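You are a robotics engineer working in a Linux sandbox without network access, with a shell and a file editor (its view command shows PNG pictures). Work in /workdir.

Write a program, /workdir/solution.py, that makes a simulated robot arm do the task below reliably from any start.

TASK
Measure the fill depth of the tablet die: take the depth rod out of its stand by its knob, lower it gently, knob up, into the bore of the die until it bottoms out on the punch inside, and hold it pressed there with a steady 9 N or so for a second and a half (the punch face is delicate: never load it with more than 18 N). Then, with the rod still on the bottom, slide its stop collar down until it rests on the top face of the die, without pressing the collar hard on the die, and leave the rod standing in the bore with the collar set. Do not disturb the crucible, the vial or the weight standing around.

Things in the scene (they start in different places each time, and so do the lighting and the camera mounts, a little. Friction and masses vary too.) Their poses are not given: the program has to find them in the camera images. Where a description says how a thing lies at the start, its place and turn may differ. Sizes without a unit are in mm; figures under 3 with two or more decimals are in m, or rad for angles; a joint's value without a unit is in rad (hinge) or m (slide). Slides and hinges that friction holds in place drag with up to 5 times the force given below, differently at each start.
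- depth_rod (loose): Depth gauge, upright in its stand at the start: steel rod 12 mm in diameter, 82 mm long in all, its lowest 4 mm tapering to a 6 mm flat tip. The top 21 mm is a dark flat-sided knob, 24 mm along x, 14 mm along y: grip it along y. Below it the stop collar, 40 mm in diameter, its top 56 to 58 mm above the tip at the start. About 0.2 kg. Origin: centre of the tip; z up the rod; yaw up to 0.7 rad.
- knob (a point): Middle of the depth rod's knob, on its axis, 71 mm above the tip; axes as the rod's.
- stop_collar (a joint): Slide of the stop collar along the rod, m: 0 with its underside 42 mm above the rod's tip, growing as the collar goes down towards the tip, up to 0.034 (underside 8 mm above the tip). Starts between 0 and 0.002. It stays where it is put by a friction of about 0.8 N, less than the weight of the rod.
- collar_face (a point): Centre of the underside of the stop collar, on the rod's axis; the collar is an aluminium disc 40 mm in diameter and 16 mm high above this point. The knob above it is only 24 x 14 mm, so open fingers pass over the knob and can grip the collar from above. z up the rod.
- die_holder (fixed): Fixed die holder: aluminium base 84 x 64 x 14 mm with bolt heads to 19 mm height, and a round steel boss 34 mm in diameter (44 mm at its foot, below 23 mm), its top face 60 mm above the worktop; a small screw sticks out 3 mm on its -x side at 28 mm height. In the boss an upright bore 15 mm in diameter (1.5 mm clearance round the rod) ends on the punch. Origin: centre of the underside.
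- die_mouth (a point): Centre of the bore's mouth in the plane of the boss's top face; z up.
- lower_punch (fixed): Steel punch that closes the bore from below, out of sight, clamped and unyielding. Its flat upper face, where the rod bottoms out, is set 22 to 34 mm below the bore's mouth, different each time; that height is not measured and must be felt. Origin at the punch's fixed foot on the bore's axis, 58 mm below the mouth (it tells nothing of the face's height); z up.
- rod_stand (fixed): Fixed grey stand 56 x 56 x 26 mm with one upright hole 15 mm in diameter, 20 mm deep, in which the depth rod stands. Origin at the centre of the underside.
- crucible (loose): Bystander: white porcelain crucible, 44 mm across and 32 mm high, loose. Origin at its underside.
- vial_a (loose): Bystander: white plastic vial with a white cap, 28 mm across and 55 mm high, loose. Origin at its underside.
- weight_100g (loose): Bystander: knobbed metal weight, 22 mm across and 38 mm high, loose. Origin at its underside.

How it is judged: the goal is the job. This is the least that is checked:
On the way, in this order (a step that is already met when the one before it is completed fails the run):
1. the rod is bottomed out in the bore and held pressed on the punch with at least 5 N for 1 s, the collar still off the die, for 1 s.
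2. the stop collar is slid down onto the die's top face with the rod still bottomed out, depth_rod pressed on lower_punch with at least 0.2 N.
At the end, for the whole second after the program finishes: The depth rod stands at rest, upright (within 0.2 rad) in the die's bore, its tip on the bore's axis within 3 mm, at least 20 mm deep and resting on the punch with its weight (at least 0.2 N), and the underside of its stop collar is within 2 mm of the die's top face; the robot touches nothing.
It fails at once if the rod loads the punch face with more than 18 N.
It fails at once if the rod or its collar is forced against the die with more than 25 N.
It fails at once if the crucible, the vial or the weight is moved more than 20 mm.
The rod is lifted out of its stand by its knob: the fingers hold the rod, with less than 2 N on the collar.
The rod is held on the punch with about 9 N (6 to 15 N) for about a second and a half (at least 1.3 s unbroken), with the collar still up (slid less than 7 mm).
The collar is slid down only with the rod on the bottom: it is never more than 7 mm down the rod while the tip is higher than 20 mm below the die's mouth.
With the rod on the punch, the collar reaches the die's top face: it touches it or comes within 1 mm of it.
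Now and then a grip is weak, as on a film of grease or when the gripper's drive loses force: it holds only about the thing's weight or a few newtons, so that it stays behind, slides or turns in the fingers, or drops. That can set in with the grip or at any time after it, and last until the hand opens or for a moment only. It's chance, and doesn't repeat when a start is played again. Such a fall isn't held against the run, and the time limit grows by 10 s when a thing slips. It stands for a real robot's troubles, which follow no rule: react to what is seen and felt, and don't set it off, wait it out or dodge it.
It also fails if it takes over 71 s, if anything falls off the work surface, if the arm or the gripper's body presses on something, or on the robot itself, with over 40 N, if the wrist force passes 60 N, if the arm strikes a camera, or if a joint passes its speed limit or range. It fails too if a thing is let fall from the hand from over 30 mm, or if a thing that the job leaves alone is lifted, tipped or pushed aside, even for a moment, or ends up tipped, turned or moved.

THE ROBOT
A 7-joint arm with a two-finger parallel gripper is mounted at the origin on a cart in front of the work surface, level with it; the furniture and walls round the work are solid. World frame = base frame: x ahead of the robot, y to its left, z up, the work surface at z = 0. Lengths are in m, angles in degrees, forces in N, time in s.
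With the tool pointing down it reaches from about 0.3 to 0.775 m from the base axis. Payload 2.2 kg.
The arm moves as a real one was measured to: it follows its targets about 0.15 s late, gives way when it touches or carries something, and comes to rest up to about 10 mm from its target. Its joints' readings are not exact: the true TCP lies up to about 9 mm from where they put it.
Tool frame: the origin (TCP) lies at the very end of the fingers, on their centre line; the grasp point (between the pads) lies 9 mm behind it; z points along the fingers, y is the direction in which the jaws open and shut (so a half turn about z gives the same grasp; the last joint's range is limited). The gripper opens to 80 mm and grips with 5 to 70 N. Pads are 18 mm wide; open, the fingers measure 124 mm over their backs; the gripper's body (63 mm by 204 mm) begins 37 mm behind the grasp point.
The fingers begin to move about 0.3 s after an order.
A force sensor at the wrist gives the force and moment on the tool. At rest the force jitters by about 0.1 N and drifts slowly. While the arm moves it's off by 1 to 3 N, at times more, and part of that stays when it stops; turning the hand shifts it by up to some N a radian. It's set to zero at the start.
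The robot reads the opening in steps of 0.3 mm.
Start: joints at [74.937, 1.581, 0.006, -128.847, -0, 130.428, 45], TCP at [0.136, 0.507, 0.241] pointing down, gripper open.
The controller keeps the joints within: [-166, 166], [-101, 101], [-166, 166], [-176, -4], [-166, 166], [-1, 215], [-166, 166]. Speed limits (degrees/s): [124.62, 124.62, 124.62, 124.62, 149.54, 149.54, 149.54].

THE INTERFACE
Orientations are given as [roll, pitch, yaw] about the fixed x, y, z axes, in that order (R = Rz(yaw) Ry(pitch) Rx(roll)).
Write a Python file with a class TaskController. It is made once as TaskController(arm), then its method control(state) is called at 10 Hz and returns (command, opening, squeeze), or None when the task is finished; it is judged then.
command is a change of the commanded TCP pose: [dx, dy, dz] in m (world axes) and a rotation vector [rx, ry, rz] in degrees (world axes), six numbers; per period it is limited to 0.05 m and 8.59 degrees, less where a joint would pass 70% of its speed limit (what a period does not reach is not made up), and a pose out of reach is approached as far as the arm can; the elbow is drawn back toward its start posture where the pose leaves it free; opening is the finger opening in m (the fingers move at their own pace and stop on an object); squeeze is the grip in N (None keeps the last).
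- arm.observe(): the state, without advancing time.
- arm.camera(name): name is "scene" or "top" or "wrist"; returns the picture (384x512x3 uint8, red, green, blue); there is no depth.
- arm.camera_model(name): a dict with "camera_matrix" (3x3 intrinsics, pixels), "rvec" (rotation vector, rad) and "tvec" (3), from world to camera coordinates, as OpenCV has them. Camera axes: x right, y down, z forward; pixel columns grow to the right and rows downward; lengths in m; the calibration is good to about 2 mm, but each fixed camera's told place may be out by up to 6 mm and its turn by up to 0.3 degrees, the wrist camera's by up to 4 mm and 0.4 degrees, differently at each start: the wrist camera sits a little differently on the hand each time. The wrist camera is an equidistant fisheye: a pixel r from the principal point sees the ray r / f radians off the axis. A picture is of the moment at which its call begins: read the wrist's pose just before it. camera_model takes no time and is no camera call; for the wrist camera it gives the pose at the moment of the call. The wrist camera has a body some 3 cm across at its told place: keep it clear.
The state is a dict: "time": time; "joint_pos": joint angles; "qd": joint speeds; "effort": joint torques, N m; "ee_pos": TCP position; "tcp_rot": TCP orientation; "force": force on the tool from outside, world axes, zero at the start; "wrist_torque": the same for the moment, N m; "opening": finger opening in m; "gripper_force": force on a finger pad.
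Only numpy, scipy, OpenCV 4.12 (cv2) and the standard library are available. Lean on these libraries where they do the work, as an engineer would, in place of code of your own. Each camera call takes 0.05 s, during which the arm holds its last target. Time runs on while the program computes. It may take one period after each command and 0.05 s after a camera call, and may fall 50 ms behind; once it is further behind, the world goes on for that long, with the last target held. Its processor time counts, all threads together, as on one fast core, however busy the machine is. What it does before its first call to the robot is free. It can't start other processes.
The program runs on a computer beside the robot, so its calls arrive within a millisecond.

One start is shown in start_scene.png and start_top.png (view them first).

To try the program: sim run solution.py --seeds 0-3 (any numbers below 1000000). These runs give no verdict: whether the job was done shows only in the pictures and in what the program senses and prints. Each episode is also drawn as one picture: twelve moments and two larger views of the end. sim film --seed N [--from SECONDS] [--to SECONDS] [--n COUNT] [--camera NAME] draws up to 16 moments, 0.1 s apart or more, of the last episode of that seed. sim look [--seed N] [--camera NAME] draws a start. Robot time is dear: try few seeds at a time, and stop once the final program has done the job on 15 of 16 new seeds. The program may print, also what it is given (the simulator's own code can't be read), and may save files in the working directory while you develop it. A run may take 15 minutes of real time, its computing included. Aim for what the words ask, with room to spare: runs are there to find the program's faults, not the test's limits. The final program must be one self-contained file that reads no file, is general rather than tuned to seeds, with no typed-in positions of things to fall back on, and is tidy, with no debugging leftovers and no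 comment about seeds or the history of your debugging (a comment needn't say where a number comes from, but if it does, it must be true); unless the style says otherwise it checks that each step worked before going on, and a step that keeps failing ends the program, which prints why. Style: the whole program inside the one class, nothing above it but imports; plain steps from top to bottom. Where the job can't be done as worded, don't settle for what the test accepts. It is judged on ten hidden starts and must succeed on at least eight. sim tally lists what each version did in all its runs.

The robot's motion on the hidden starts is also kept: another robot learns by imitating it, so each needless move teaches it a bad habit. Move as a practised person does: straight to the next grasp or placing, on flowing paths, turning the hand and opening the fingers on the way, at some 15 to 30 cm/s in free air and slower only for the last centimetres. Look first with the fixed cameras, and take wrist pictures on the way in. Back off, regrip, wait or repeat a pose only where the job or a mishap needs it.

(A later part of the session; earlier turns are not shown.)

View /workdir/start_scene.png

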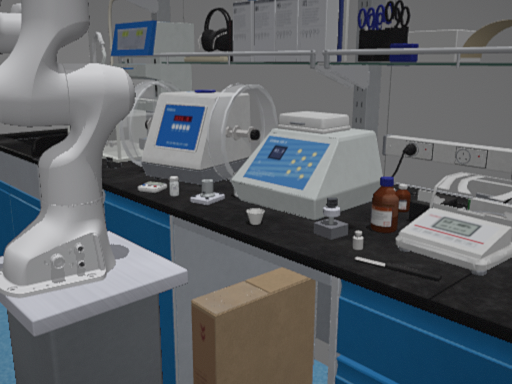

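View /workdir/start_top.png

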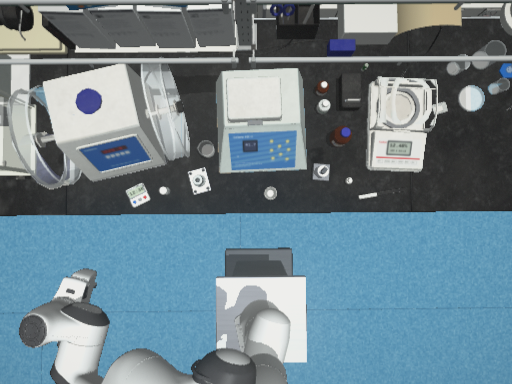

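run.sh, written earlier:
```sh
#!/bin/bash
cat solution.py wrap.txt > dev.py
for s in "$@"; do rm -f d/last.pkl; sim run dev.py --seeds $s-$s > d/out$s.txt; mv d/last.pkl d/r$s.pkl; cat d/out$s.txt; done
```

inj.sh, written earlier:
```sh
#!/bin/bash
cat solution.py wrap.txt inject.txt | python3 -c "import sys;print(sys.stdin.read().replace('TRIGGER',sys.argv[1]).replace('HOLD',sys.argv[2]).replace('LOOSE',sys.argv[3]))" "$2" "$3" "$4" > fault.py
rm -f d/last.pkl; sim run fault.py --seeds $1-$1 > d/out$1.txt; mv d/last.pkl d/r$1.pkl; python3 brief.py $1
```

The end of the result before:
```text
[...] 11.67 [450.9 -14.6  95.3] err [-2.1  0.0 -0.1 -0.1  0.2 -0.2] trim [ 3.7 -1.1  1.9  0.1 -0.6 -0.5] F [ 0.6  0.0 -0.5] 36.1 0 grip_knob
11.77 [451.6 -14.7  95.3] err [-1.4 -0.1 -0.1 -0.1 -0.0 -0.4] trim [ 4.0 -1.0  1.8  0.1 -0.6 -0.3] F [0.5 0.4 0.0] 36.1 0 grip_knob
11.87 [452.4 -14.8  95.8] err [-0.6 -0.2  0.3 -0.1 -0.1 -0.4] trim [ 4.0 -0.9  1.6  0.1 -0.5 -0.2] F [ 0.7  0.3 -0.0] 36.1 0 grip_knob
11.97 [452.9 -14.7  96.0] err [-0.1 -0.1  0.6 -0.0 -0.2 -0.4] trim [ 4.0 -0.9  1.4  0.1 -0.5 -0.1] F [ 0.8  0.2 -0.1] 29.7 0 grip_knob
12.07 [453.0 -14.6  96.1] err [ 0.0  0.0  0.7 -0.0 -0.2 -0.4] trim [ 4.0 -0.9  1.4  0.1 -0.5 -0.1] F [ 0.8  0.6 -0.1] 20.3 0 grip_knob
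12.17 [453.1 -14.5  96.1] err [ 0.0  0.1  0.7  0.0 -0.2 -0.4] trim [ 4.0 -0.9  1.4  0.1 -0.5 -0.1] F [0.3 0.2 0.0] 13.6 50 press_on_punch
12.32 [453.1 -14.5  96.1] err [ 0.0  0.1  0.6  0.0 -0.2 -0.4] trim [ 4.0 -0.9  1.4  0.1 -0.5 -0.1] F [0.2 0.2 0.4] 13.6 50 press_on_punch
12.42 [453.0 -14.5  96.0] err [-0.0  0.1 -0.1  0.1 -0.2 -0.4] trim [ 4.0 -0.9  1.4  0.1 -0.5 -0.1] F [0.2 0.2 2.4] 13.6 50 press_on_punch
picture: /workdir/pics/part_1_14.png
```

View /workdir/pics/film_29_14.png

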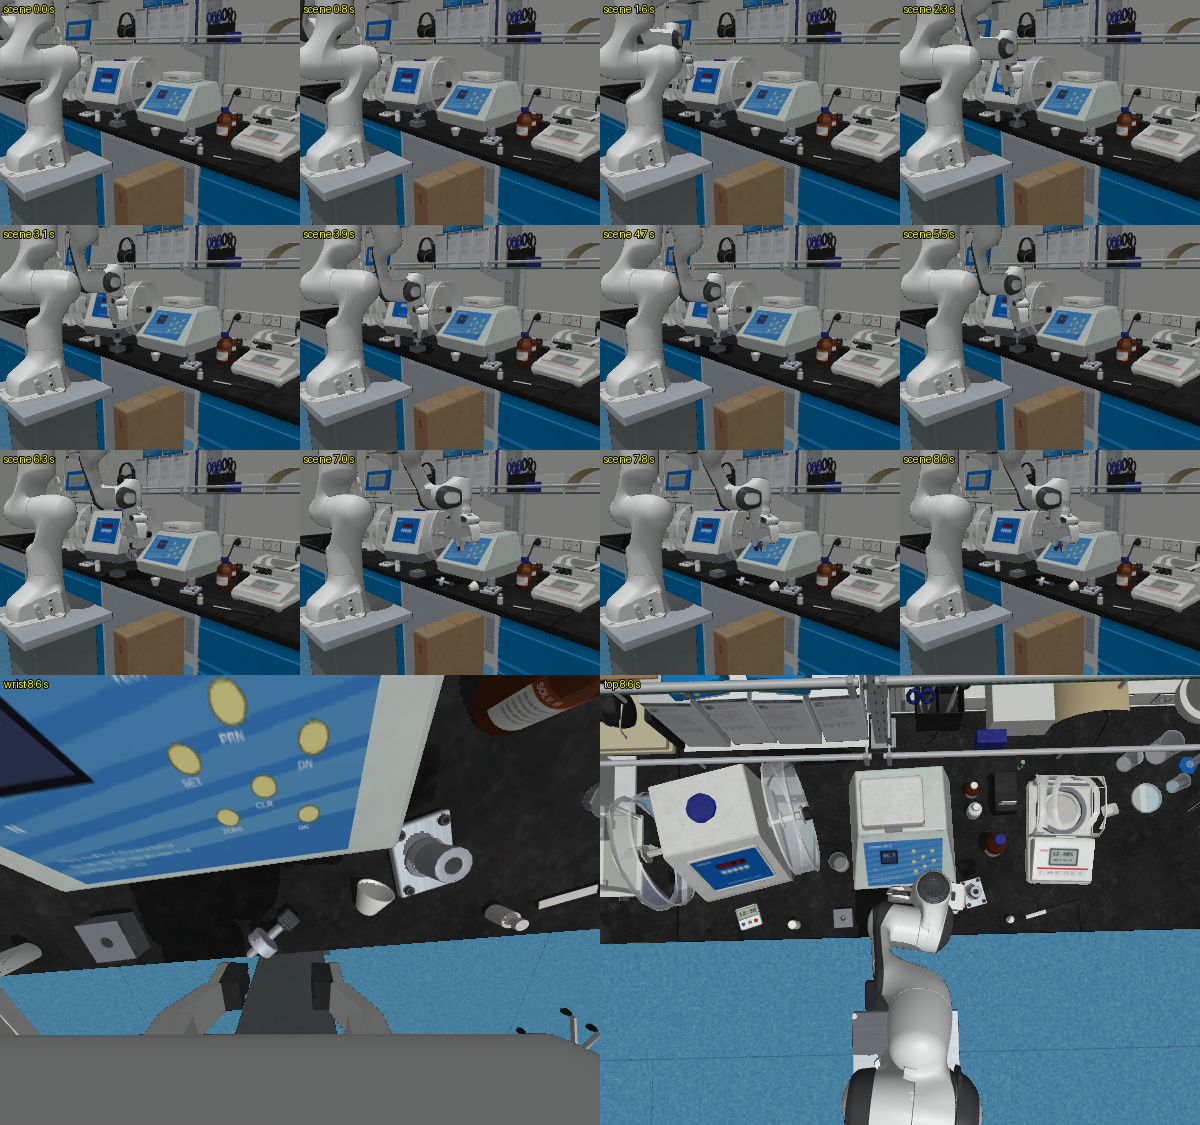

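```bash
cd /workdir && cat -n solution.py | sed -n 1,420p
```

```bash
cd /workdir && cat -n solution.py | sed -n '420,$p'; cat wrap.txt run.sh inj.sh brief.py; sim tally
```

```text
     1	import cv2
     2	import numpy as np
     3	from scipy.optimize import least_squares
     4	from scipy.signal import find_peaks
     5	from scipy.spatial.transform import Rotation
     6	
     7	
     8	class TaskController:
     9	    """Measures a tablet die's fill depth with the depth rod and sets the rod's stop collar.
    10	
    11	    Hand poses are [x, y, z, tilt about x, tilt about y, yaw], all angles zero with the hand pointing
    12	    down and the camera ahead. The rod's pose is that of the centre of its collar's top face.
    13	    """
    14	
    15	    COLLAR_TOP = 0.057      # above the rod's tip, before the collar is set
    16	    COLLAR_HEIGHT = 0.016
    17	    MOUTH = 0.060           # above the die holder's underside
    18	    GRIP_HEIGHT = 0.0105    # TCP above the collar while it holds the knob
    19	    FINGER_END = 0.002      # the fingers touch this far beyond the TCP as the wrist camera places it
    20	    OPEN = 0.036            # clears the knob
    21	    ROD_WEIGHT = 2.0
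    22	    STIFFNESS = 1050.0      # of the arm, pressing down, N/m
    23	    PRESS = 9.0
    24	    SQUEEZE = 50.0
    25	    LAG = np.array([0.26, 0.24, 0.28, 0.25, 0.25, 0.25])        # from ordering a pose to reading it back
    26	    SLACK = np.radians([0.12, 0.4, 0.05, 0.2, 0.5, 1.1, 0.55])  # each joint trails by this through friction
    27	    DOWN = Rotation.from_euler("x", np.pi)
    28	
    29	    def __init__(self, arm):
    30	        self.arm = arm
    31	        self.steps = self.job()
    32	        self.opening = self.OPEN
    33	        self.mount_error = np.zeros(3)              # of the wrist camera, in the tool frame
    34	        self.held, self.lever = None, np.zeros(3)   # the rod's pose and its tip, in the tool frame
    35	        self.strokes, self.sent = [], []
    36	        self.trim, self.slack_side = np.zeros(6), np.zeros(7)
    37	        self.trimming = np.ones(6)                  # the axes on which position errors are trimmed out
    38	        self.push = 0.0                             # how far below the plan the hand is ordered, to press
    39	        self.clock, self.looked_at = 0.0, -1.0      # the clock counts control periods, without camera calls
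    40	
    41	    def control(self, state):
    42	        self.state = state
    43	        try:
    44	            next(self.steps)
    45	        except StopIteration:
    46	            return None
    47	        except RuntimeError as reason:
    48	            print("Stopped:", reason)
    49	            return None
    50	        self.state = self.arm.observe()
    51	        self.clock += 0.1
    52	        return self.servo(), self.opening, self.SQUEEZE
    53	
    54	    # ---------------------------------------------------------------- the job
    55	
    56	    def job(self):
    57	        self.survey()
    58	        yield from self.approach_knob()
    59	        self.stand = self.rod[0]
    60	        for _ in range(5):
    61	            done = yield from self.grip_knob()
    62	            if done and not self.rod_in_die():
    63	                done = (yield from self.lift_from_stand()) and (yield from self.carry_to_die())
    64	            done = done and (yield from self.lower_onto_punch()) and (yield from self.press_on_punch())
    65	            if done:
    66	                break
    67	            print(f"The grip did not hold at {self.state['time']:.1f} s; taking the rod again.")
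    68	            yield from self.return_to_knob()
    69	        else:
    70	            raise RuntimeError("the grip on the knob keeps failing")
    71	        yield from self.let_go(0.024)
    72	        seated = yield from self.set_collar()
    73	        yield from self.withdraw()
    74	        if not seated:
    75	            raise RuntimeError("the collar does not stop at the height of the die's face")
    76	        self.confirm_rod_stands()
    77	
    78	    def survey(self):
    79	        self.goal = self.hand()
    80	        self.last_plan, self.ordered = self.goal.copy(), self.goal.copy()
    81	        view = self.wrist_view()
    82	        self.mount_error, _, match = self.fit(view, self.pad_edges, np.zeros(3), Rotation.identity(), [0.004] * 6, 16)
    83	        print('pads',self.mount_error,match)
    84	
    85	        view = self.arm.camera_model("top")
    86	        grey = cv2.cvtColor(self.arm.camera("top"), cv2.COLOR_RGB2GRAY).astype(np.float32)
    87	        die = [self.prism(0.084, 0.064, 0.003, 0, 0.014, 220)]
    88	        die += [self.prism(0.01, 0.01, 0.005, 0.014, 0.019, 70, (x, y)) for x in (-0.033, 0.033) for y in (-0.023, 0.023)]
    89	        die += [self.prism(0.044, 0.044, 0.022, 0.014, 0.023, 160), self.prism(0.034, 0.034, 0.017, 0.023, 0.06, 190),
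    90	                self.prism(0.015, 0.015, 0.0075, 0.06, 0.06, 80)]
    91	        place, yaw = self.search_top(grey, view, [(die, yaw) for yaw in np.radians(range(-90, 90, 10))], 16)
    92	        self.die = place + [0, 0, self.MOUTH], Rotation.from_euler("z", yaw)
    93	        rods = [([self.prism(0.056, 0.056, 0.001, 0, 0.026, 130, yaw=stand_yaw - yaw),
    94	                  self.prism(0.04, 0.04, 0.02, 0.047, 0.063, 230), self.prism(0.024, 0.014, 0.003, 0.067, 0.088, 80)], yaw)
    95	                for stand_yaw in np.radians([-30, 0, 30]) for yaw in np.radians(range(-90, 90, 12))]
    96	        place, yaw = self.search_top(grey, view, rods, 12, avoid=place)
    97	        self.rod = place + [0, 0, 0.006 + self.COLLAR_TOP], Rotation.from_euler("z", yaw)
    98	        self.state = self.arm.observe()
    99	
   100	    def approach_knob(self):
   101	        """Fly over the rod and come down round its knob, correcting from wrist pictures on the way."""
   102	        above = self.knob_pose() + [0, 0, 0.07, 0, 0, 0]
   103	        travel = 0.5 + np.linalg.norm((above - self.goal)[:3]) / 0.26
   104	        arrival = self.clock + travel
   105	        self.move(above, travel)
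   106	        self.move(self.knob_pose(), 1.5, travel - 0.35)
   107	        yield from self.wait(travel - 0.1)
   108	        seen = False
   109	        while self.clock < arrival + 0.6:
   110	            if self.picture_due() and self.see_standing_rod(self.wrist_view(), wide=not seen):
   111	                seen = True
   112	                self.move(self.knob_pose(), 0.5)
   113	            yield
   114	        if not seen:
   115	            raise RuntimeError("the wrist camera does not see the rod standing")
   116	
   117	    def grip_knob(self):
   118	        deadline = self.clock + self.time_left() + 1.0
   119	        while self.clock < deadline:
   120	            off = self.hand_turn().inv().apply(self.goal[:3] - self.state["ee_pos"])
   121	            if self.time_left() < 0.05 and np.all(np.abs(off) < [0.003, 0.002, 0.004]):
   122	                break
   123	            yield
   124	        self.opening = 0.0
   125	        deadline = self.clock + 1.0
   126	        while self.state["opening"] > 0.016 and self.clock < deadline:
   127	            self.unloaded = self.state["force"] - [0, 0, self.ROD_WEIGHT]
   128	            self.trimming[:] = self.state["opening"] > 0.022
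   129	            yield
   130	        self.trimming[:] = 0
   131	        self.grip = self.in_tool(*self.rod)[0] * [1, 0, 1]
   132	        self.hold(self.grip, self.DOWN)
   133	        self.first_foot, self.slid, self.tips = None, 0.0, []
   134	        self.watch_rod(every=0)
   135	        return self.holding() and self.state["opening"] < 0.016
   136	
   137	    def lift_from_stand(self):
   138	        """Ease the rod up in its hole and see that it comes along; if it slides in the fingers, set it back."""
   139	        start = self.hand()
   140	        self.trim += self.goal - start + [0, 0, self.ROD_WEIGHT / self.STIFFNESS, 0, 0, 0]
   141	        self.strokes, self.goal, self.last_plan = [], start.copy(), start.copy()
   142	        self.trimming[:] = 1, 1, 0, 1, 1, 1
   143	        seat = self.tip()
   144	        self.move(start + [0, 0, 0.022, 0, 0, 0], 0.6)
   145	        deadline = self.clock + 2.0
   146	        while self.state["ee_pos"][2] < start[2] + 0.005:
   147	            if self.clock > deadline:
   148	                raise RuntimeError("the rod does not come out of its stand")
   149	            yield
   150	        self.watch_rod(every=0)
   151	        if self.holding() and self.slid < 0.0025:
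   152	            return True
   153	        self.halt()
   154	        deadline = self.clock + 2.0
   155	        while self.holding() and self.tip()[2] > seat[2] + 0.0015 and self.clock < deadline:
   156	            self.move(start + [0, 0, self.slid, 0, 0, 0], 0.4)
   157	            yield
   158	            self.watch_rod(every=0)
   159	        return False
   160	
   161	    def carry_to_die(self):
   162	        """Lift the rod clear, carry it over the die and bring its tip to the mouth, looking at both on the way."""
   163	        self.trimming[:] = 1
   164	        above = self.bore_pose(0.026)
   165	        self.move(np.r_[self.goal[:2], above[2], self.goal[3:]], 0.75)
   166	        travel = 0.7 + np.linalg.norm((above - self.goal)[:3]) / 0.28
   167	        arrival = self.clock + 0.25 + travel
   168	        self.move(above, travel, delay=0.25)
   169	        self.move(self.bore_pose(0.005), 0.9, delay=travel + 0.1)
   170	        seen = False
   171	        while self.clock < arrival + 0.55:
   172	            yield
   173	            self.unloaded += 0.4 * self.load()
   174	            if not self.holding():
   175	                return False
   176	            view = self.watch_rod(every=0.25 if self.clock > arrival - 0.35 else 0.35)
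   177	            if view:
   178	                self.see_tip(view)
   179	                if self.clock > arrival - 0.35 and self.see_die(view, wide=not seen):
   180	                    seen = True
   181	                self.move(self.bore_pose(0.005), 0.5)
   182	        if not seen:
   183	            raise RuntimeError("the wrist camera does not see the die")
   184	        return True
   185	
   186	    def lower_onto_punch(self):
   187	        """Lower the rod until it bottoms out. If it lands on the die's face, lift it, look and try again."""
   188	        for _ in range(3):
   189	            yield from self.line_up()
   190	            yield from self.feel_down()
   191	            if not self.holding():
   192	                return False
   193	            if self.depth() > 0.017:
   194	                return True
   195	            print(f"The rod met the die {1000 * self.depth():.0f} mm down; lining up again.")
   196	            self.trimming[:] = 1
   197	            self.move(self.bore_pose(0.015), 0.8)
   198	            yield from self.wait(1.0)
   199	            self.see_die(self.watch_rod(every=0), wide=True)
   200	            self.move(self.bore_pose(0.005), 0.6)
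   201	            yield from self.wait(0.6)
   202	        raise RuntimeError("the rod does not go into the bore")
   203	
   204	    def line_up(self):
   205	        deadline = self.clock + 1.5
   206	        while self.depth() < 0 and np.hypot(*(self.tip() - self.die[0])[:2]) > 0.002 and self.clock < deadline:
   207	            yield
   208	
   209	    def feel_down(self):
   210	        slid = self.slid
   211	        while self.holding() and self.slid > slid - 0.003:
   212	            depth = self.depth()
   213	            if depth < -0.002:
   214	                self.unloaded += 0.4 * self.load()
   215	            force = self.load()
   216	            print('in %.2f'%self.state['time'],(self.tip()-self.die[0])*1e3,force)
   217	            if force[2] > (1.8 if depth > 0.019 else 5.0):
   218	                return
   219	            if depth > 0.042:
   220	                raise RuntimeError("the rod finds no bottom in the bore")
   221	            self.trimming[2] = 0
   222	            self.trimming[[0, 1, 3, 4, 5]] = np.linalg.norm(force) < 1.5
   223	            self.goal[:2] += 0.0003 * (force[:2] - np.clip(force[:2], -1, 1))
   224	            self.goal[2] -= 0.0022 if -0.002 < depth < 0.012 and force[2] < 1.5 else 0.001
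   225	            yield
   226	            if self.load()[2] > 1.2:
   227	                self.watch_rod()
   228	
   229	    def press_on_punch(self):
   230	        """Lean on the punch with a steady force; gives up if the fingers slide down the knob."""
   231	        in_flight = max(0.0, self.sent[-4][3] - self.sent[-1][3])
   232	        self.lean_on_contact()
   233	        start, since, contact = self.clock, self.clock, self.state["ee_pos"][2]
   234	        to_push = (self.PRESS - min(self.load()[2], 2.2)) / self.STIFFNESS - in_flight
   235	        while self.clock - since < 1.45:
   236	            if self.clock - start < 0.25:
   237	                self.push += to_push / 3
   238	            elif self.clock - start > 0.65:
   239	                self.push += 0.18 * (self.PRESS - self.load()[2]) / self.STIFFNESS
   240	            yield
   241	            print('press %.2f'%self.state['time'],(self.tip()-self.die[0])*1e3,self.load())
   242	            if self.state["ee_pos"][2] < contact - 0.0015:
   243	                self.watch_rod(every=0)
   244	            if not self.holding() or self.slid < -0.003:
   245	                return False
   246	            if self.load()[2] < 7.0:
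   247	                since = self.clock
   248	            if self.clock - start > 8.0 or self.depth() > 0.042:
   249	                raise RuntimeError("the force on the punch does not build up")
   250	        print(f"Bottomed out about {1000 * self.depth():.0f} mm below the mouth and held at {self.load()[2]:.1f} N.")
   251	        return True
   252	
   253	    def let_go(self, opening):
   254	        """Take the load off the rod while the fingers open."""
   255	        self.halt()
   256	        self.rod = self.in_world(*self.held)
   257	        self.held, self.lever, self.opening = None, np.zeros(3), opening
   258	        deadline = self.clock + 1.0
   259	        while self.state["opening"] < 0.016 and self.clock < deadline:
   260	            self.push *= 0.4
   261	            yield
   262	        self.push = 0.0
   263	
   264	    def return_to_knob(self):
   265	        """After a slip: open, find the rod in the die or in its stand, and put the fingers round its knob."""
   266	        dropped = not self.holding()
   267	        yield from self.let_go(self.OPEN)
   268	        self.trimming[:] = 1
   269	        if dropped:
   270	            homes = self.stand, self.die[0] + [0, 0, self.COLLAR_TOP - 0.028]
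   271	            home = min(homes, key=lambda place: np.hypot(*(place - self.rod[0])[:2]))
   272	            if np.hypot(*(home - self.rod[0])[:2]) > 0.05:
   273	                raise RuntimeError("the rod has dropped on the worktop, and there is no way to stand it up")
   274	            self.rod = home, self.rod[1]
   275	            yield from self.wait(0.2)
   276	            if np.hypot(*(home - self.goal[:3])[:2]) > 0.008 or not self.see_standing_rod(self.wrist_view(), wide=True):
   277	                yield from self.approach_knob()
   278	                return
   279	        elif not self.rod_in_die():
   280	            self.rod = self.stand, self.rod[1]
   281	        self.move(self.knob_pose(), 0.4 + np.linalg.norm((self.knob_pose() - self.goal)[:3]) / 0.08)
   282	
   283	    def set_collar(self):
   284	        """Push the collar down with the fingertips, either side of the knob, until it stops on the die."""
   285	        axis, seat = self.die[0][:2], self.die[0][2] + self.COLLAR_HEIGHT + self.FINGER_END
   286	        place = np.clip(self.goal[:2], axis - 0.003, axis + 0.003)
   287	        self.trimming[:] = 1, 1, 0, 1, 1, 1
   288	        self.move(np.r_[place, seat, np.clip(self.goal[3:5], -0.02, 0.02), self.goal[5]], 0.3 + (self.goal[2] - seat) / 0.025)
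   289	        yield
   290	        self.unloaded, drags, last = self.state["force"].copy(), [0.0], self.state["ee_pos"][2]
   291	        while True:
   292	            yield
   293	            height, force = self.state["ee_pos"][2], self.load()[2]
   294	            print('collar %.2f %.1f %.2f %.2f'%(self.state['time'],(height-seat)*1e3,force,drags[-1]),(self.state['ee_pos']-self.die[0])[:2]*1e3)
   295	            if last - height > 0.0003:
   296	                drags.append(force)
   297	            elif height < seat + 0.003 and force > np.median(drags[-3:]) + 2.0 or height < seat + 0.005 and force > 7.5:
   298	                break
   299	            if force > 12.0 or height < seat - 0.005:
   300	                return False
   301	            if self.time_left() < 0.3:
   302	                self.goal[2] -= 0.0012 if height > seat + 0.004 else 0.0007
   303	            last = height
   304	        yield from self.wait(0.2)
   305	        return True
   306	
   307	    def withdraw(self):
   308	        self.lean_on_contact()
   309	        self.push, self.opening = 0.0, self.OPEN
   310	        self.trimming[:] = 1, 1, 0, 1, 1, 1
   311	        self.move(self.goal + [0, 0, 0.07, 0, 0, 0], 1.0)
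   312	        yield from self.wait(1.2)
   313	
   314	    def confirm_rod_stands(self):
   315	        view = self.wrist_view()
   316	        *pose, match = self.fit(view, self.knob_edges, *self.in_tool(*self.rod), [0.003, 0.003, 0.001, 0.01, 0.01, 0.2], 10)
   317	        print('final',(self.in_world(*pose)[0]-self.die[0])*1e3,match)
   318	        if match < 0.35 or np.hypot(*(self.in_world(*pose)[0] - self.die[0])[:2]) > 0.007:
   319	            raise RuntimeError("the collar is down, but the knob is not seen standing over the bore")
   320	        print("The rod stands in the bore with its collar set.")
   321	
   322	    # ---------------------------------------------------------------- keeping track of the rod and the die
   323	
   324	    def knob_pose(self):
   325	        place, turn = self.rod
   326	        return np.r_[place + turn.apply([0, 0, self.GRIP_HEIGHT]), 0, 0, turn.as_euler("zxy")[0]]
   327	
   328	    def bore_pose(self, height):
   329	        """The hand pose that has the held rod upright with its tip this high over the mouth."""
   330	        axis = self.DOWN.apply(self.held[1].apply([0, 0, 1]))
   331	        pose = np.r_[0, 0, 0, 0, -np.arctan2(axis[0], axis[2]), 0]
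   332	        pose[:3] = self.die[0] + [0, 0, height] - self.turn_of(pose).apply(self.lever)
   333	        return pose
   334	
   335	    def tip(self):
   336	        return self.state["ee_pos"] + self.hand_turn().apply(self.lever)
   337	
   338	    def depth(self):
   339	        return self.die[0][2] - self.tip()[2]
   340	
   341	    def load(self):
   342	        return self.state["force"] - self.unloaded
   343	
   344	    def rod_in_die(self):
   345	        return np.hypot(*(self.rod[0] - self.die[0])[:2]) < 0.02
   346	
   347	    def holding(self):
   348	        return self.state["opening"] > 0.009
   349	
   350	    def hold(self, place, turn):
   351	        self.held, self.lever = (place, turn), place + turn.apply([0, 0, -self.COLLAR_TOP])
   352	
   353	    def in_tool(self, place, turn):
   354	        back = self.hand_turn().inv()
   355	        return back.apply(place - self.state["ee_pos"]), back * turn
   356	
   357	    def in_world(self, place, turn):
   358	        return self.state["ee_pos"] + self.hand_turn().apply(place), self.hand_turn() * turn
   359	
   360	    def picture_due(self, every=0.25):
   361	        return self.clock - self.looked_at >= every
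   362	
   363	    def see_standing_rod(self, view, wide):
   364	        upright = self.in_tool(self.rod[0], Rotation.from_euler("z", self.rod[1].as_euler("zxy")[0]))
   365	        *pose, match = self.fit(view, self.rod_edges, *upright, [0.005] * 5 + [0.2], 30 if wide else 6,
   366	                                spins=(-0.2, -0.1, 0, 0.1, 0.2))
   367	        place,turn=self.in_world(*pose);print('rod %.2f'%self.state['time'],place,turn.as_euler('xyz',degrees=True),'%.2f'%match)
   368	        if match > 0.5:
   369	            self.rod = self.in_world(*pose)
   370	        return match > 0.5
   371	
   372	    def see_die(self, view, wide):
   373	        *pose, match = self.fit(view, self.die_edges, *self.in_tool(*self.die), [0.01] * 5 + [0.1], 30 if wide else 4)
   374	        place,turn=self.in_world(*pose);print('die %.2f'%self.state['time'],place,turn.as_euler('xyz',degrees=True),'%.2f'%match, self.tip()-place)
   375	        if match > 0.55:
   376	            self.die = self.in_world(*pose)
   377	        return match > 0.55
   378	
   379	    def see_knob_foot(self, view):
   380	        """Where along the fingers the dark knob ends against the bright collar, or None."""
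   381	        heights = np.arange(-0.012, 0.028, 0.0002)
   382	        foot = np.array([[self.grip[0] + 0.011, y, height, 0, 1, 0, 1] for y in (-0.002, 0, 0.002) for height in heights])
   383	        contrast = self.contrast(view, foot, np.zeros(3), Rotation.identity(), steps=np.zeros(1))[2].reshape(3, -1).mean(axis=0)
   384	        peaks = find_peaks(contrast, height=12)[0]
   385	        return heights[peaks[0]] if len(peaks) else None
   386	
   387	    def see_tip(self, view):
   388	        """Correct the rod's lean in the fingers once two pictures agree on its tip, bright on the dark worktop."""
   389	        place, turn, match = self.fit(view, self.tip_edges, *self.held, [0.004, 0.002, 1e-4, 1e-4, 1e-4, 1e-4], 10)
   390	        tip = place + turn.apply([0, 0, -self.COLLAR_TOP])
   391	        outside = self.project(view, tip + [[0.009, 0, -0.004], [0.007, 0.005, -0.004], [0.007, -0.005, -0.004]])
   392	        inside = self.project(view, tip + [[0.005, 0, -0.004]])
   393	        dark, bright = (cv2.remap(view["grey"], pixels[None].astype(np.float32), None, cv2.INTER_LINEAR).max() for pixels in (outside, inside))
   394	        print('tip %.2f'%self.state['time'],tip*1e3,self.lever*1e3,'%.2f %d %d'%(match,dark,bright))
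   395	        if match < 0.95 or dark > min(70, 0.7 * bright):
   396	            return
   397	        if any(np.linalg.norm(tip - earlier) < 0.0007 for earlier in self.tips):
   398	            pivot = self.grip * [1, 1, 0] - [0, 0, 0.005]
   399	            lean = Rotation.align_vectors(tip - pivot, self.lever - pivot)[0]
   400	            self.hold(pivot + lean.apply(self.held[0] - pivot), lean * self.held[1])
   401	        self.tips.append(tip)
   402	
   403	    def watch_rod(self, every=0.25):
   404	        """If a picture is due, take it, follow the rod's sliding in the fingers, and return the picture."""
   405	        if not self.picture_due(every):
   406	            return None
   407	        view = self.wrist_view()
   408	        foot = self.see_knob_foot(view)
   409	        print('foot %.2f'%self.state['time'],foot)
   410	        if foot is not None:
   411	            if self.first_foot is None:
   412	                self.first_foot = foot
   413	            slide = foot - self.first_foot - self.slid
   414	            if abs(slide) > 0.001:
   415	                self.slid += slide
   416	                self.hold(self.held[0] + [0, 0, slide], self.held[1])
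   417	        return view
   418	
   419	    # ---------------------------------------------------------------- motion
   420
```

```text
   420	
   421	    def hand_turn(self):
   422	        return Rotation.from_euler("xyz", self.state["tcp_rot"], degrees=True)
   423	
   424	    def hand(self):
   425	        return np.r_[self.state["ee_pos"], (self.hand_turn() * self.DOWN).as_euler("zxy")[[1, 2, 0]]]
   426	
   427	    def turn_of(self, pose):
   428	        return Rotation.from_euler("zxy", pose[[5, 3, 4]]) * self.DOWN
   429	
   430	    def move(self, pose, duration, delay=0.0):
   431	        """Start a smooth stroke to a new goal; strokes that overlap in time blend into one path."""
   432	        self.strokes.append((self.clock + delay, duration, pose - self.goal))
   433	        self.goal = pose.copy()
   434	
   435	    def plan(self):
   436	        pose = self.goal.copy()
   437	        for start, duration, change in self.strokes:
   438	            done = np.clip((self.clock - start) / duration, 0, 1)
   439	            pose -= change * (1 - done * done * (3 - 2 * done))
   440	        return pose
   441	
   442	    def time_left(self):
   443	        return max([start + duration - self.clock for start, duration, _ in self.strokes], default=0)
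   444	
   445	    def wait(self, seconds):
   446	        end = self.clock + seconds
   447	        while self.clock < end - 1e-3:
   448	            yield
   449	
   450	    def halt(self):
   451	        self.strokes, self.goal = [], self.last_plan.copy()
   452	
   453	    def lean_on_contact(self):
   454	        """Stop on a contact; what was ordered beyond it stays as the push."""
   455	        self.halt()
   456	        self.trimming[:] = 0
   457	        self.push = self.state["ee_pos"][2] - self.goal[2]
   458	        self.goal[2] = self.last_plan[2] = self.state["ee_pos"][2]
   459	
   460	    def jacobian(self):
   461	        place, turn, axes, origins = np.zeros(3), Rotation.identity(), [], []
   462	        links = zip((0, 0, 0, 0.0825, -0.0825, 0, 0.088), (0.333, 0, 0.316, 0, 0.384, 0, 0), (0, -90, 90, 90, -90, 90, 90))
   463	        for (length, offset, twist), angle in zip(links, self.state["joint_pos"]):
   464	            link = Rotation.from_euler("XZ", [twist, angle], degrees=True)
   465	            place = place + turn.apply([length, 0, 0] + link.apply([0, 0, offset]))
   466	            turn = turn * link
   467	            axes.append(turn.apply([0, 0, 1]))
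   468	            origins.append(place)
   469	        return np.c_[np.cross(axes, self.state["ee_pos"] - origins), axes].T
   470	
   471	    def servo(self):
   472	        """Turn the plan into a command: friction is fed forward and the remaining error trimmed out."""
   473	        plan, jacobian = self.plan(), self.jacobian()
   474	        joint_step, self.last_plan = np.linalg.pinv(jacobian) @ (plan - self.last_plan), plan
   475	        self.slack_side = np.clip(self.slack_side + joint_step / np.radians(0.15), -1, 1)
   476	        if self.sent:
   477	            sent = np.array(self.sent[-8:])
   478	            due = np.array([np.interp(self.state["time"] - lag, sent[:, 0], column) for lag, column in zip(self.LAG, sent.T[1:])])
   479	            error = due - self.hand()
   480	            error[:3] -= self.hand_turn().apply(self.lever) - self.turn_of(plan).apply(self.lever)
   481	            pace = np.abs(sent[-1, 1:] - due) / self.LAG
   482	            paces = np.full(6, max(np.hypot(*pace[:2]), 0.1 * pace[5]))
   483	            paces[2] = max(paces[2], pace[2])
   484	            self.trim += self.trimming * 0.5 / (1 + (paces / 0.04) ** 4) * (error - self.trim)
   485	            self.trim = np.clip(self.trim, [-0.015] * 3 + [-0.05] * 3, [0.015] * 3 + [0.05] * 3)
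   486	        self.sent.append(np.r_[self.state["time"], plan + self.trim])
   487	        change = plan + self.trim + jacobian @ (self.SLACK * self.slack_side) - [0, 0, self.push, 0, 0, 0] - self.ordered
   488	        change /= max(1, np.linalg.norm(change[:3]) / 0.048, np.linalg.norm(change[3:]) / 0.145)
   489	        twist = self.turn_of(self.ordered + change) * self.turn_of(self.ordered).inv()
   490	        self.ordered += change
   491	        return np.r_[change[:3], twist.as_rotvec(degrees=True)]
   492	
   493	    # ---------------------------------------------------------------- shapes
   494	
   495	    @staticmethod
   496	    def outline(length, width, corner, count):
   497	        """Points and outward normals round a rounded rectangle (or a circle) in the plane z = 0."""
   498	        a, b = length / 2 - corner, width / 2 - corner
   499	        angle = np.radians(np.concatenate([np.linspace(90 * k, 90 * k + 90, 16) for k in range(4)] + [[360]]))
   500	        centre = np.repeat([[a, b], [-a, b], [-a, -b], [a, -b], [a, b]], [16, 16, 16, 16, 1], axis=0)
   501	        rim = centre + corner * np.c_[np.cos(angle), np.sin(angle)]
   502	        along = np.r_[0, np.cumsum(np.linalg.norm(np.diff(rim, axis=0), axis=1) + 1e-9)]
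   503	        at = (np.arange(count) + 0.5) * along[-1] / count
   504	        x, y, angle = (np.interp(at, along, v) for v in (rim[:, 0], rim[:, 1], angle))
   505	        return np.c_[x, y, 0 * x], np.c_[np.cos(angle), np.sin(angle), 0 * x]
   506	
   507	    def prism(self, length, width, corner, low, high, shade=0, centre=(0, 0), yaw=0):
   508	        """An upright solid: the points of its lower and upper rims, and its grey level."""
   509	        rim = Rotation.from_euler("z", yaw).apply(self.outline(length, width, corner, 24)[0]) + [*centre, 0]
   510	        return np.r_[rim + [0, 0, low], rim + [0, 0, high]], shade
   511	
   512	    def rim_edges(self, size, count, eye, near, far, centre=(0, 0), graze=0.0):
   513	        """Edge rows [point, tangent, polarity] round a solid. near and far give (height, polarity) on the
   514	        sides that face the eye and that face away; polarity is 1 where the solid is the brighter side."""
   515	        points, normals = self.outline(*size, count)
   516	        points += [*centre, 0]
   517	        facing = ((eye - points) * normals).sum(axis=1) > graze
   518	        points[:, 2], polarity = np.where(facing[:, None], near, far).T
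   519	        edges = np.c_[points, np.cross([0, 0, 1], normals), polarity]
   520	        return edges[~np.isnan(polarity)]
   521	
   522	    def uncovered(self, view, edges, place, turn, covers):
   523	        """The edges that none of the covers (convex point sets) hides from the camera."""
   524	        mask = np.zeros(view["slopes"].shape[:2], np.uint8)
   525	        for cover in covers:
   526	            cv2.fillConvexPoly(mask, cv2.convexHull(np.int32(np.round(self.project(view, cover)))), 1)
   527	        pixels = self.project(view, turn.apply(edges[:, :3]) + place)[None].astype(np.float32)
   528	        return edges[cv2.remap(cv2.dilate(mask, np.ones((5, 5))), pixels, None, cv2.INTER_NEAREST, borderValue=1)[0] == 0]
   529	
   530	    def fingers(self):
   531	        middle = self.state["opening"] / 2 + 0.007
   532	        return [self.prism(0.018, 0.014, 0.001, -0.03, -0.001, centre=(0, y))[0] for y in (-middle, middle)]
   533	
   534	    def pad_edges(self, view, place, turn):
   535	        lines = np.array([[[7.45, 0, -2.6], [7.45, 9.15, -2.6]], [[7.45, 9.15, -2.6], [7.45, 9.15, -17.45]],
   536	                          [[7.45, 7.75, -17.45], [-9.25, 7.75, -17.45]], [[-9.25, 7.75, -17.45], [-9.25, 0, -17.45]]]) / 1000
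   537	        lines[..., 1] += self.state["opening"] / 2
   538	        return np.array([[*(start + share * (end - start)), *(end - start) / np.linalg.norm(end - start), side]
   539	                         for side in (-1, 1) for start, end in lines * [1, side, 1] for share in np.linspace(0.25, 0.75, 6)])
   540	
   541	    def knob_edges(self, view, place, turn):
   542	        eye = turn.inv().apply(view["eye"] - place)
   543	        foot = self.rim_edges((0.0225, 0.014, 0.003), 56, eye, (0.006, -1), (0, np.nan))
   544	        top = self.rim_edges((0.0235, 0.0135, 0.003), 40, eye, (0, np.nan), (0.025, 0), graze=0.015)
   545	        return self.uncovered(view, np.r_[foot[np.abs(foot[:, 1]) < 0.005], top], place, turn, self.fingers())
   546	
   547	    def rod_edges(self, view, place, turn):
   548	        eye = turn.inv().apply(view["eye"] - place)
   549	        knob = turn.apply(self.prism(0.024, 0.014, 0.003, 0.005, 0.025)[0]) + place
   550	        collar = np.r_[self.rim_edges((0.0396, 0.0396, 0.0198), 56, eye, (0, 1), (0, 1)),
   551	                       self.rim_edges((0.0396, 0.0396, 0.0198), 40, eye, (-0.016, 0), (0, np.nan))]
   552	        return np.r_[self.uncovered(view, collar, place, turn, [knob] + self.fingers()), self.knob_edges(view, place, turn)]
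   553	
   554	    def tip_edges(self, view, place, turn):
   555	        """The front of the rod just above its taper, which shows past the collar."""
   556	        tip = self.rim_edges((0.012, 0.012, 0.006), 48, view["eye"], (-0.053, 1), (-0.053, 1))
   557	        return tip[tip[:, 0] > 0.0042]
   558	
   559	    def die_edges(self, view, place, turn):
   560	        eye = turn.inv().apply(view["eye"] - place)
   561	        base = [self.rim_edges((0.084, 0.064, 0.003), 80, eye, (-0.06, 1), (-0.046, 1))]
   562	        base += [self.rim_edges((0.01, 0.01, 0.005), 8, eye, (-0.046, -1), (-0.041, -1), (x, y))
   563	                 for x in (-0.033, 0.033) for y in (-0.023, 0.023)]
   564	        boss = turn.apply(self.prism(0.036, 0.036, 0.018, -0.046, 0)[0]) + place
   565	        edges = np.r_[self.uncovered(view, np.concatenate(base), place, turn, [boss]),
   566	                      self.rim_edges((0.034, 0.034, 0.017), 32, eye, (0, 0), (0, 0)),
   567	                      self.rim_edges((0.015, 0.015, 0.0075), 24, eye, (0, -1), (0, -1))]
   568	        covers = self.fingers()
   569	        if self.held:
   570	            covers += [self.held[1].apply(solid[0]) + self.held[0]
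   571	                       for solid in (self.prism(0.04, 0.04, 0.02, -0.016, 0), self.prism(0.012, 0.012, 0.006, -0.054, 0))]
   572	        return self.uncovered(view, edges, place, turn, covers)
   573	
   574	    # ---------------------------------------------------------------- vision
   575	
   576	    @staticmethod
   577	    def project(view, points):
   578	        lens = cv2.fisheye.projectPoints if "slopes" in view else cv2.projectPoints
   579	        points = np.ascontiguousarray(points, float).reshape(1, -1, 3)
   580	        return lens(points, view["rvec"], view["tvec"], view["camera_matrix"], np.zeros(4))[0].reshape(-1, 2)
   581	
   582	    @staticmethod
   583	    def on_worktop(view, pixel):
   584	        to_world = cv2.Rodrigues(view["rvec"])[0].T
   585	        eye, ray = -to_world @ view["tvec"], to_world @ np.linalg.solve(view["camera_matrix"], [*pixel, 1.0])
   586	        return eye - ray * eye[2] / ray[2]
   587	
   588	    def sketch(self, view, solids, place, yaw, half):
   589	        """Grey template of upright solids on the dark worktop, as a fixed camera would see them."""
   590	        points = Rotation.from_euler("z", yaw).apply(np.concatenate([solid[0] for solid in solids])) + place
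   591	        pixels = self.project(view, np.r_[points, [place]])
   592	        pixels = np.int32(np.round(16 * (4 * (pixels[:-1] - pixels[-1] + half) + 1.5)))
   593	        canvas = np.full((8 * half + 4,) * 2, 40, np.uint8)
   594	        for (_, shade), corners in zip(solids, np.split(pixels, len(solids))):
   595	            cv2.fillConvexPoly(canvas, cv2.convexHull(corners), int(0.65 * shade), shift=4)
   596	            cv2.fillConvexPoly(canvas, corners[len(corners) // 2:], shade, shift=4)
   597	        small = cv2.resize(canvas, None, fx=0.25, fy=0.25, interpolation=cv2.INTER_AREA)
   598	        return cv2.GaussianBlur(small.astype(np.float32), (0, 0), 0.6)
   599	
   600	    def search_top(self, grey, view, variants, half, avoid=None):
   601	        """Place and yaw of the variant (solids, yaw) that best matches the top picture within the arm's reach."""
   602	        middle = self.on_worktop(view, view["camera_matrix"][:2, 2])
   603	        average = np.mean([self.sketch(view, solids, middle, yaw, half) for solids, yaw in variants], axis=0)
   604	        score = cv2.matchTemplate(cv2.copyMakeBorder(grey, *[half] * 4, cv2.BORDER_REPLICATE), average, cv2.TM_CCOEFF_NORMED)
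   605	        peaks = np.argwhere(score == cv2.dilate(score, np.ones((9, 9))))
   606	        found = []
   607	        for pixel in peaks[np.argsort(-score[tuple(peaks.T)]), ::-1]:
   608	            place = self.on_worktop(view, pixel)
   609	            if place[0] < 0.3 or np.hypot(*place[:2]) > 0.775 or avoid is not None and np.linalg.norm(place - avoid) < 0.05:
   610	                continue
   611	            window = cv2.getRectSubPix(grey, (2 * half + 11,) * 2, tuple(map(float, pixel)))
   612	            for solids, yaw in variants:
   613	                template = self.sketch(view, solids, place, yaw, half)
   614	                _, match, _, at = cv2.minMaxLoc(cv2.matchTemplate(window, template, cv2.TM_CCOEFF_NORMED))
   615	                found.append((match, pixel + at - 5, yaw))
   616	            if len(found) == 6 * len(variants):
   617	                break
   618	        match, pixel, yaw = max(found, key=lambda entry: entry[0])
   619	        return self.on_worktop(view, pixel), yaw
   620	
   621	    def wrist_view(self):
   622	        """Take a wrist picture, described in the tool frame; self.state becomes that of its moment."""
   623	        self.state = self.arm.observe()
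   624	        self.looked_at = self.clock
   625	        view = dict(self.arm.camera_model("wrist"))
   626	        grey = cv2.cvtColor(self.arm.camera("wrist"), cv2.COLOR_RGB2GRAY).astype(np.float32)
   627	        grey = view["grey"] = cv2.GaussianBlur(grey, (0, 0), 0.7)
   628	        view["slopes"] = np.dstack([cv2.Sobel(grey, cv2.CV_32F, *order, scale=1 / 8) for order in ((1, 0), (0, 1))])
   629	        from_world = Rotation.from_rotvec(view["rvec"])
   630	        from_tool = from_world * self.hand_turn()
   631	        view["tvec"] = view["tvec"] + from_world.apply(self.state["ee_pos"]) + from_tool.apply(self.mount_error)
   632	        view["rvec"], view["eye"] = from_tool.as_rotvec(), -from_tool.inv().apply(view["tvec"])
   633	        return view
   634	
   635	    def contrast(self, view, edges, place, turn, shifts=None, steps=None):
   636	        """Pixels and normals of posed edges, and how well the picture shows each one when moved by each
   637	        of the shifts (in the picture) or steps (along its normal)."""
   638	        points = turn.apply(edges[:, :3]) + place
   639	        pixels, ahead = np.split(self.project(view, np.r_[points, points + 1e-4 * turn.apply(edges[:, 3:6])]), 2)
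   640	        normals = (ahead - pixels)[:, ::-1] * [1, -1]
   641	        normals /= np.linalg.norm(normals, axis=1, keepdims=True)
   642	        probes = pixels[:, None] + (shifts if steps is None else steps[:, None] * normals[:, None])
   643	        slope = cv2.remap(view["slopes"], probes.astype(np.float32), None, cv2.INTER_LINEAR)
   644	        across = slope[..., 0] * normals[:, :1] + slope[..., 1] * normals[:, 1:]
   645	        along = slope[..., 0] * normals[:, 1:] - slope[..., 1] * normals[:, :1]
   646	        polarity = edges[:, 6:]
   647	        return pixels, normals, np.where(polarity == 0, np.abs(across), across * polarity) - 0.5 * np.abs(along)
   648	
   649	    def fit(self, view, edges_of, place, turn, spread, sweep, spins=(0,)):
   650	        """Fit a thing's pose to a wrist picture, from a guess that may be out by spread (3 shifts, 3 turns).
   651	        Sweeps the outline over +-sweep pixels, then refines. Returns the pose and the share of edges matched."""
   652	        def posed(change):
   653	            return place + change[:3], Rotation.from_rotvec(change[3:]) * turn
   654	
   655	        def misfit(change):
   656	            at, facing = posed(change)
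   657	            off = ((self.project(view, facing.apply(edges[:, :3]) + at) - targets) * normals).sum(axis=1)
   658	            return np.r_[weight * np.sign(off) * np.sqrt(np.log1p((off / tolerance) ** 2)), change / spread]
   659	
   660	        spread = np.array(spread)
   661	        shifts = np.mgrid[-sweep:sweep + 1:2, -sweep:sweep + 1:2].reshape(2, -1).T
   662	        scores = []
   663	        for spin in spins:
   664	            pose = posed(np.r_[np.zeros(5), spin])
   665	            scores.append(np.tanh(self.contrast(view, edges_of(view, *pose), *pose, shifts=shifts)[2] / 6).mean(axis=0))
   666	        best, shift = np.unravel_index(np.argmax(scores), np.shape(scores))
   667	        seen = self.project(view, place + np.r_[np.zeros((1, 3)), 0.1 * np.diag(spread[:3])])
   668	        change = np.r_[0.1 * spread[:3] * (np.linalg.pinv((seen[1:] - seen[0]).T) @ shifts[shift]), 0, 0, spins[best]]
   669	        for reach, tolerance in ((5, 2.0), (3, 1.0), (2, 0.7)):
   670	            edges = edges_of(view, *posed(change))
   671	            steps = np.arange(-reach, reach + 0.1, 0.25)
   672	            pixels, normals, contrast = self.contrast(view, edges, *posed(change), steps=steps)
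   673	            offset, strength = steps[contrast.argmax(axis=1)], contrast.max(axis=1)
   674	            targets = pixels + offset[:, None] * normals
   675	            weight = np.tanh(strength / 6) * (np.abs(offset) < reach) * (strength > 1.8)
   676	            result = least_squares(misfit, change, x_scale=spread, max_nfev=5)
   677	            change = result.x
   678	        return *posed(change), np.mean(np.abs(result.fun[:-6]) < weight)

import pickle, os, time
np.set_printoptions(precision=4, suppress=True, linewidth=200)
Base = TaskController
class Spy:
    def __init__(s, arm, rec): s.a=arm; s.rec=rec
    def observe(s): return s.a.observe()
    def camera_model(s, n): return s.a.camera_model(n)
    def camera(s, n):
        st=s.a.observe(); m=s.a.camera_model(n); im=s.a.camera(n); s.rec['im'].append((n,st,m,im)); return im
class TaskController(Base):
    def __init__(s, arm):
        s.rec={'im':[],'log':[],'fit':[]}; super().__init__(Spy(arm,s.rec))
    def fit(s, view, edges_of, *a, **k):
        t=time.process_time(); r=super().fit(view, edges_of, *a, **k)
        e=edges_of(view,r[0],r[1])
        s.rec['fit'].append((len(s.rec['im'])-1,edges_of.__name__,r[0],r[1].as_quat(),r[2],s.project(view,r[1].apply(e[:,:3])+r[0]),time.process_time()-t,s.mount_error.copy()))
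        return r
    def control(s, st):
        try: r=super().control(st)
        except Exception:
            import traceback; print(traceback.format_exc()); r=None
        g=s.steps;names=[]
        while g is not None and hasattr(g,'gi_code'): names.append(g.gi_code.co_name); g=g.gi_yieldfrom
        s.rec['log'].append((st,s.hand(),s.last_plan.copy(),s.trim.copy(),s.ordered.copy(),s.lever.copy(),'/'.join(names[1:])))
        if r is None: pickle.dump(s.rec,open('d/last.pkl','wb'))
        return r
#!/bin/bash
cat solution.py wrap.txt > dev.py
for s in "$@"; do rm -f d/last.pkl; sim run dev.py --seeds $s-$s > d/out$s.txt; mv d/last.pkl d/r$s.pkl; cat d/out$s.txt; done
#!/bin/bash
cat solution.py wrap.txt inject.txt | python3 -c "import sys;print(sys.stdin.read().replace('TRIGGER',sys.argv[1]).replace('HOLD',sys.argv[2]).replace('LOOSE',sys.argv[3]))" "$2" "$3" "$4" > fault.py
rm -f d/last.pkl; sim run fault.py --seeds $1-$1 > d/out$1.txt; mv d/last.pkl d/r$1.pkl; python3 brief.py $1
import sys,re
for s in sys.argv[1:]:
    L=[l.strip() for l in open(f'd/out{s}.txt')];out=[]
    for i,l in enumerate(L):
        k=l.split(' ')[0];nx=L[i+1].split(' ')[0] if i+1<len(L) else ''
        if k=='in':
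            z=float(re.findall(r'-?[\d.]+',l.split('[')[1])[2])
            if -3<z<1.2 or nx=='press': out.append(l)
        elif k=='press':
            out.append('F%.1f'%float(re.findall(r'-?[\d.]+',l.split('[')[2])[2]))
        elif k=='collar':
            if nx!='collar': out.append(l)
        elif k=='foot': out.append('f%s'%(l.split()[2][:6]))
        elif k not in('printed:','1','tip','die','rod','pads') or k in('die','rod') and nx not in(k,'foot','tip') : out.append(l)
    print(re.sub(r'\n(?=[Ff]-?\d)',' ','\n'.join(out)))
version 1, grab.py: 1 runs, on seeds 0; peak wrist force 0 N, highest fall 0 mm, largest shift of a thing to be left alone 0 mm
version 2, grab.py: 11 runs, on seeds 1-11; peak wrist force 0 N, highest fall 0 mm, largest shift of a thing to be left alone 0 mm
version 3, ex1.py: 1 runs, on seeds 1; peak wrist force 11 N, highest fall 0 mm, largest shift of a thing to be left alone 0 mm
version 4, dev.py: 1 runs, on seeds 1; peak wrist force 21 N, highest fall 934 mm, largest shift of a thing to be left alone 0 mm
version 5, dev.py: 1 runs, on seeds 1; peak wrist force 8 N, highest fall 0 mm, largest shift of a thing to be left alone 0 mm
version 6, dev.py: 1 runs, on seeds 0; peak wrist force 8 N, highest fall 0 mm, largest shift of a thing to be left alone 0 mm
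version 7, dev.py: 2 runs, on seeds 2-3; peak wrist force 10 N, highest fall 0 mm, largest shift of a thing to be left alone 0 mm
version 8, dev.py: 4 runs, on seeds 4-7; peak wrist force 9 N, highest fall 0 mm, largest shift of a thing to be left alone 0 mm
version 9, dev.py: 4 runs, on seeds 8-11; peak wrist force 9 N, highest fall 0 mm, largest shift of a thing to be left alone 0 mm
version 10, fault.py: 1 runs, on seeds 12; peak wrist force 7 N, highest fall 0 mm, largest shift of a thing to be left alone 0 mm
version 11, fault.py: 1 runs, on seeds 13; peak wrist force 8 N, highest fall 8 mm, largest shift of a thing to be left alone 0 mm
version 12, fault.py: 1 runs, on seeds 14; peak wrist force 4 N, highest fall 63 mm, largest shift of a thing to be left alone 109 mm
The program as it stands hasn't run.
```

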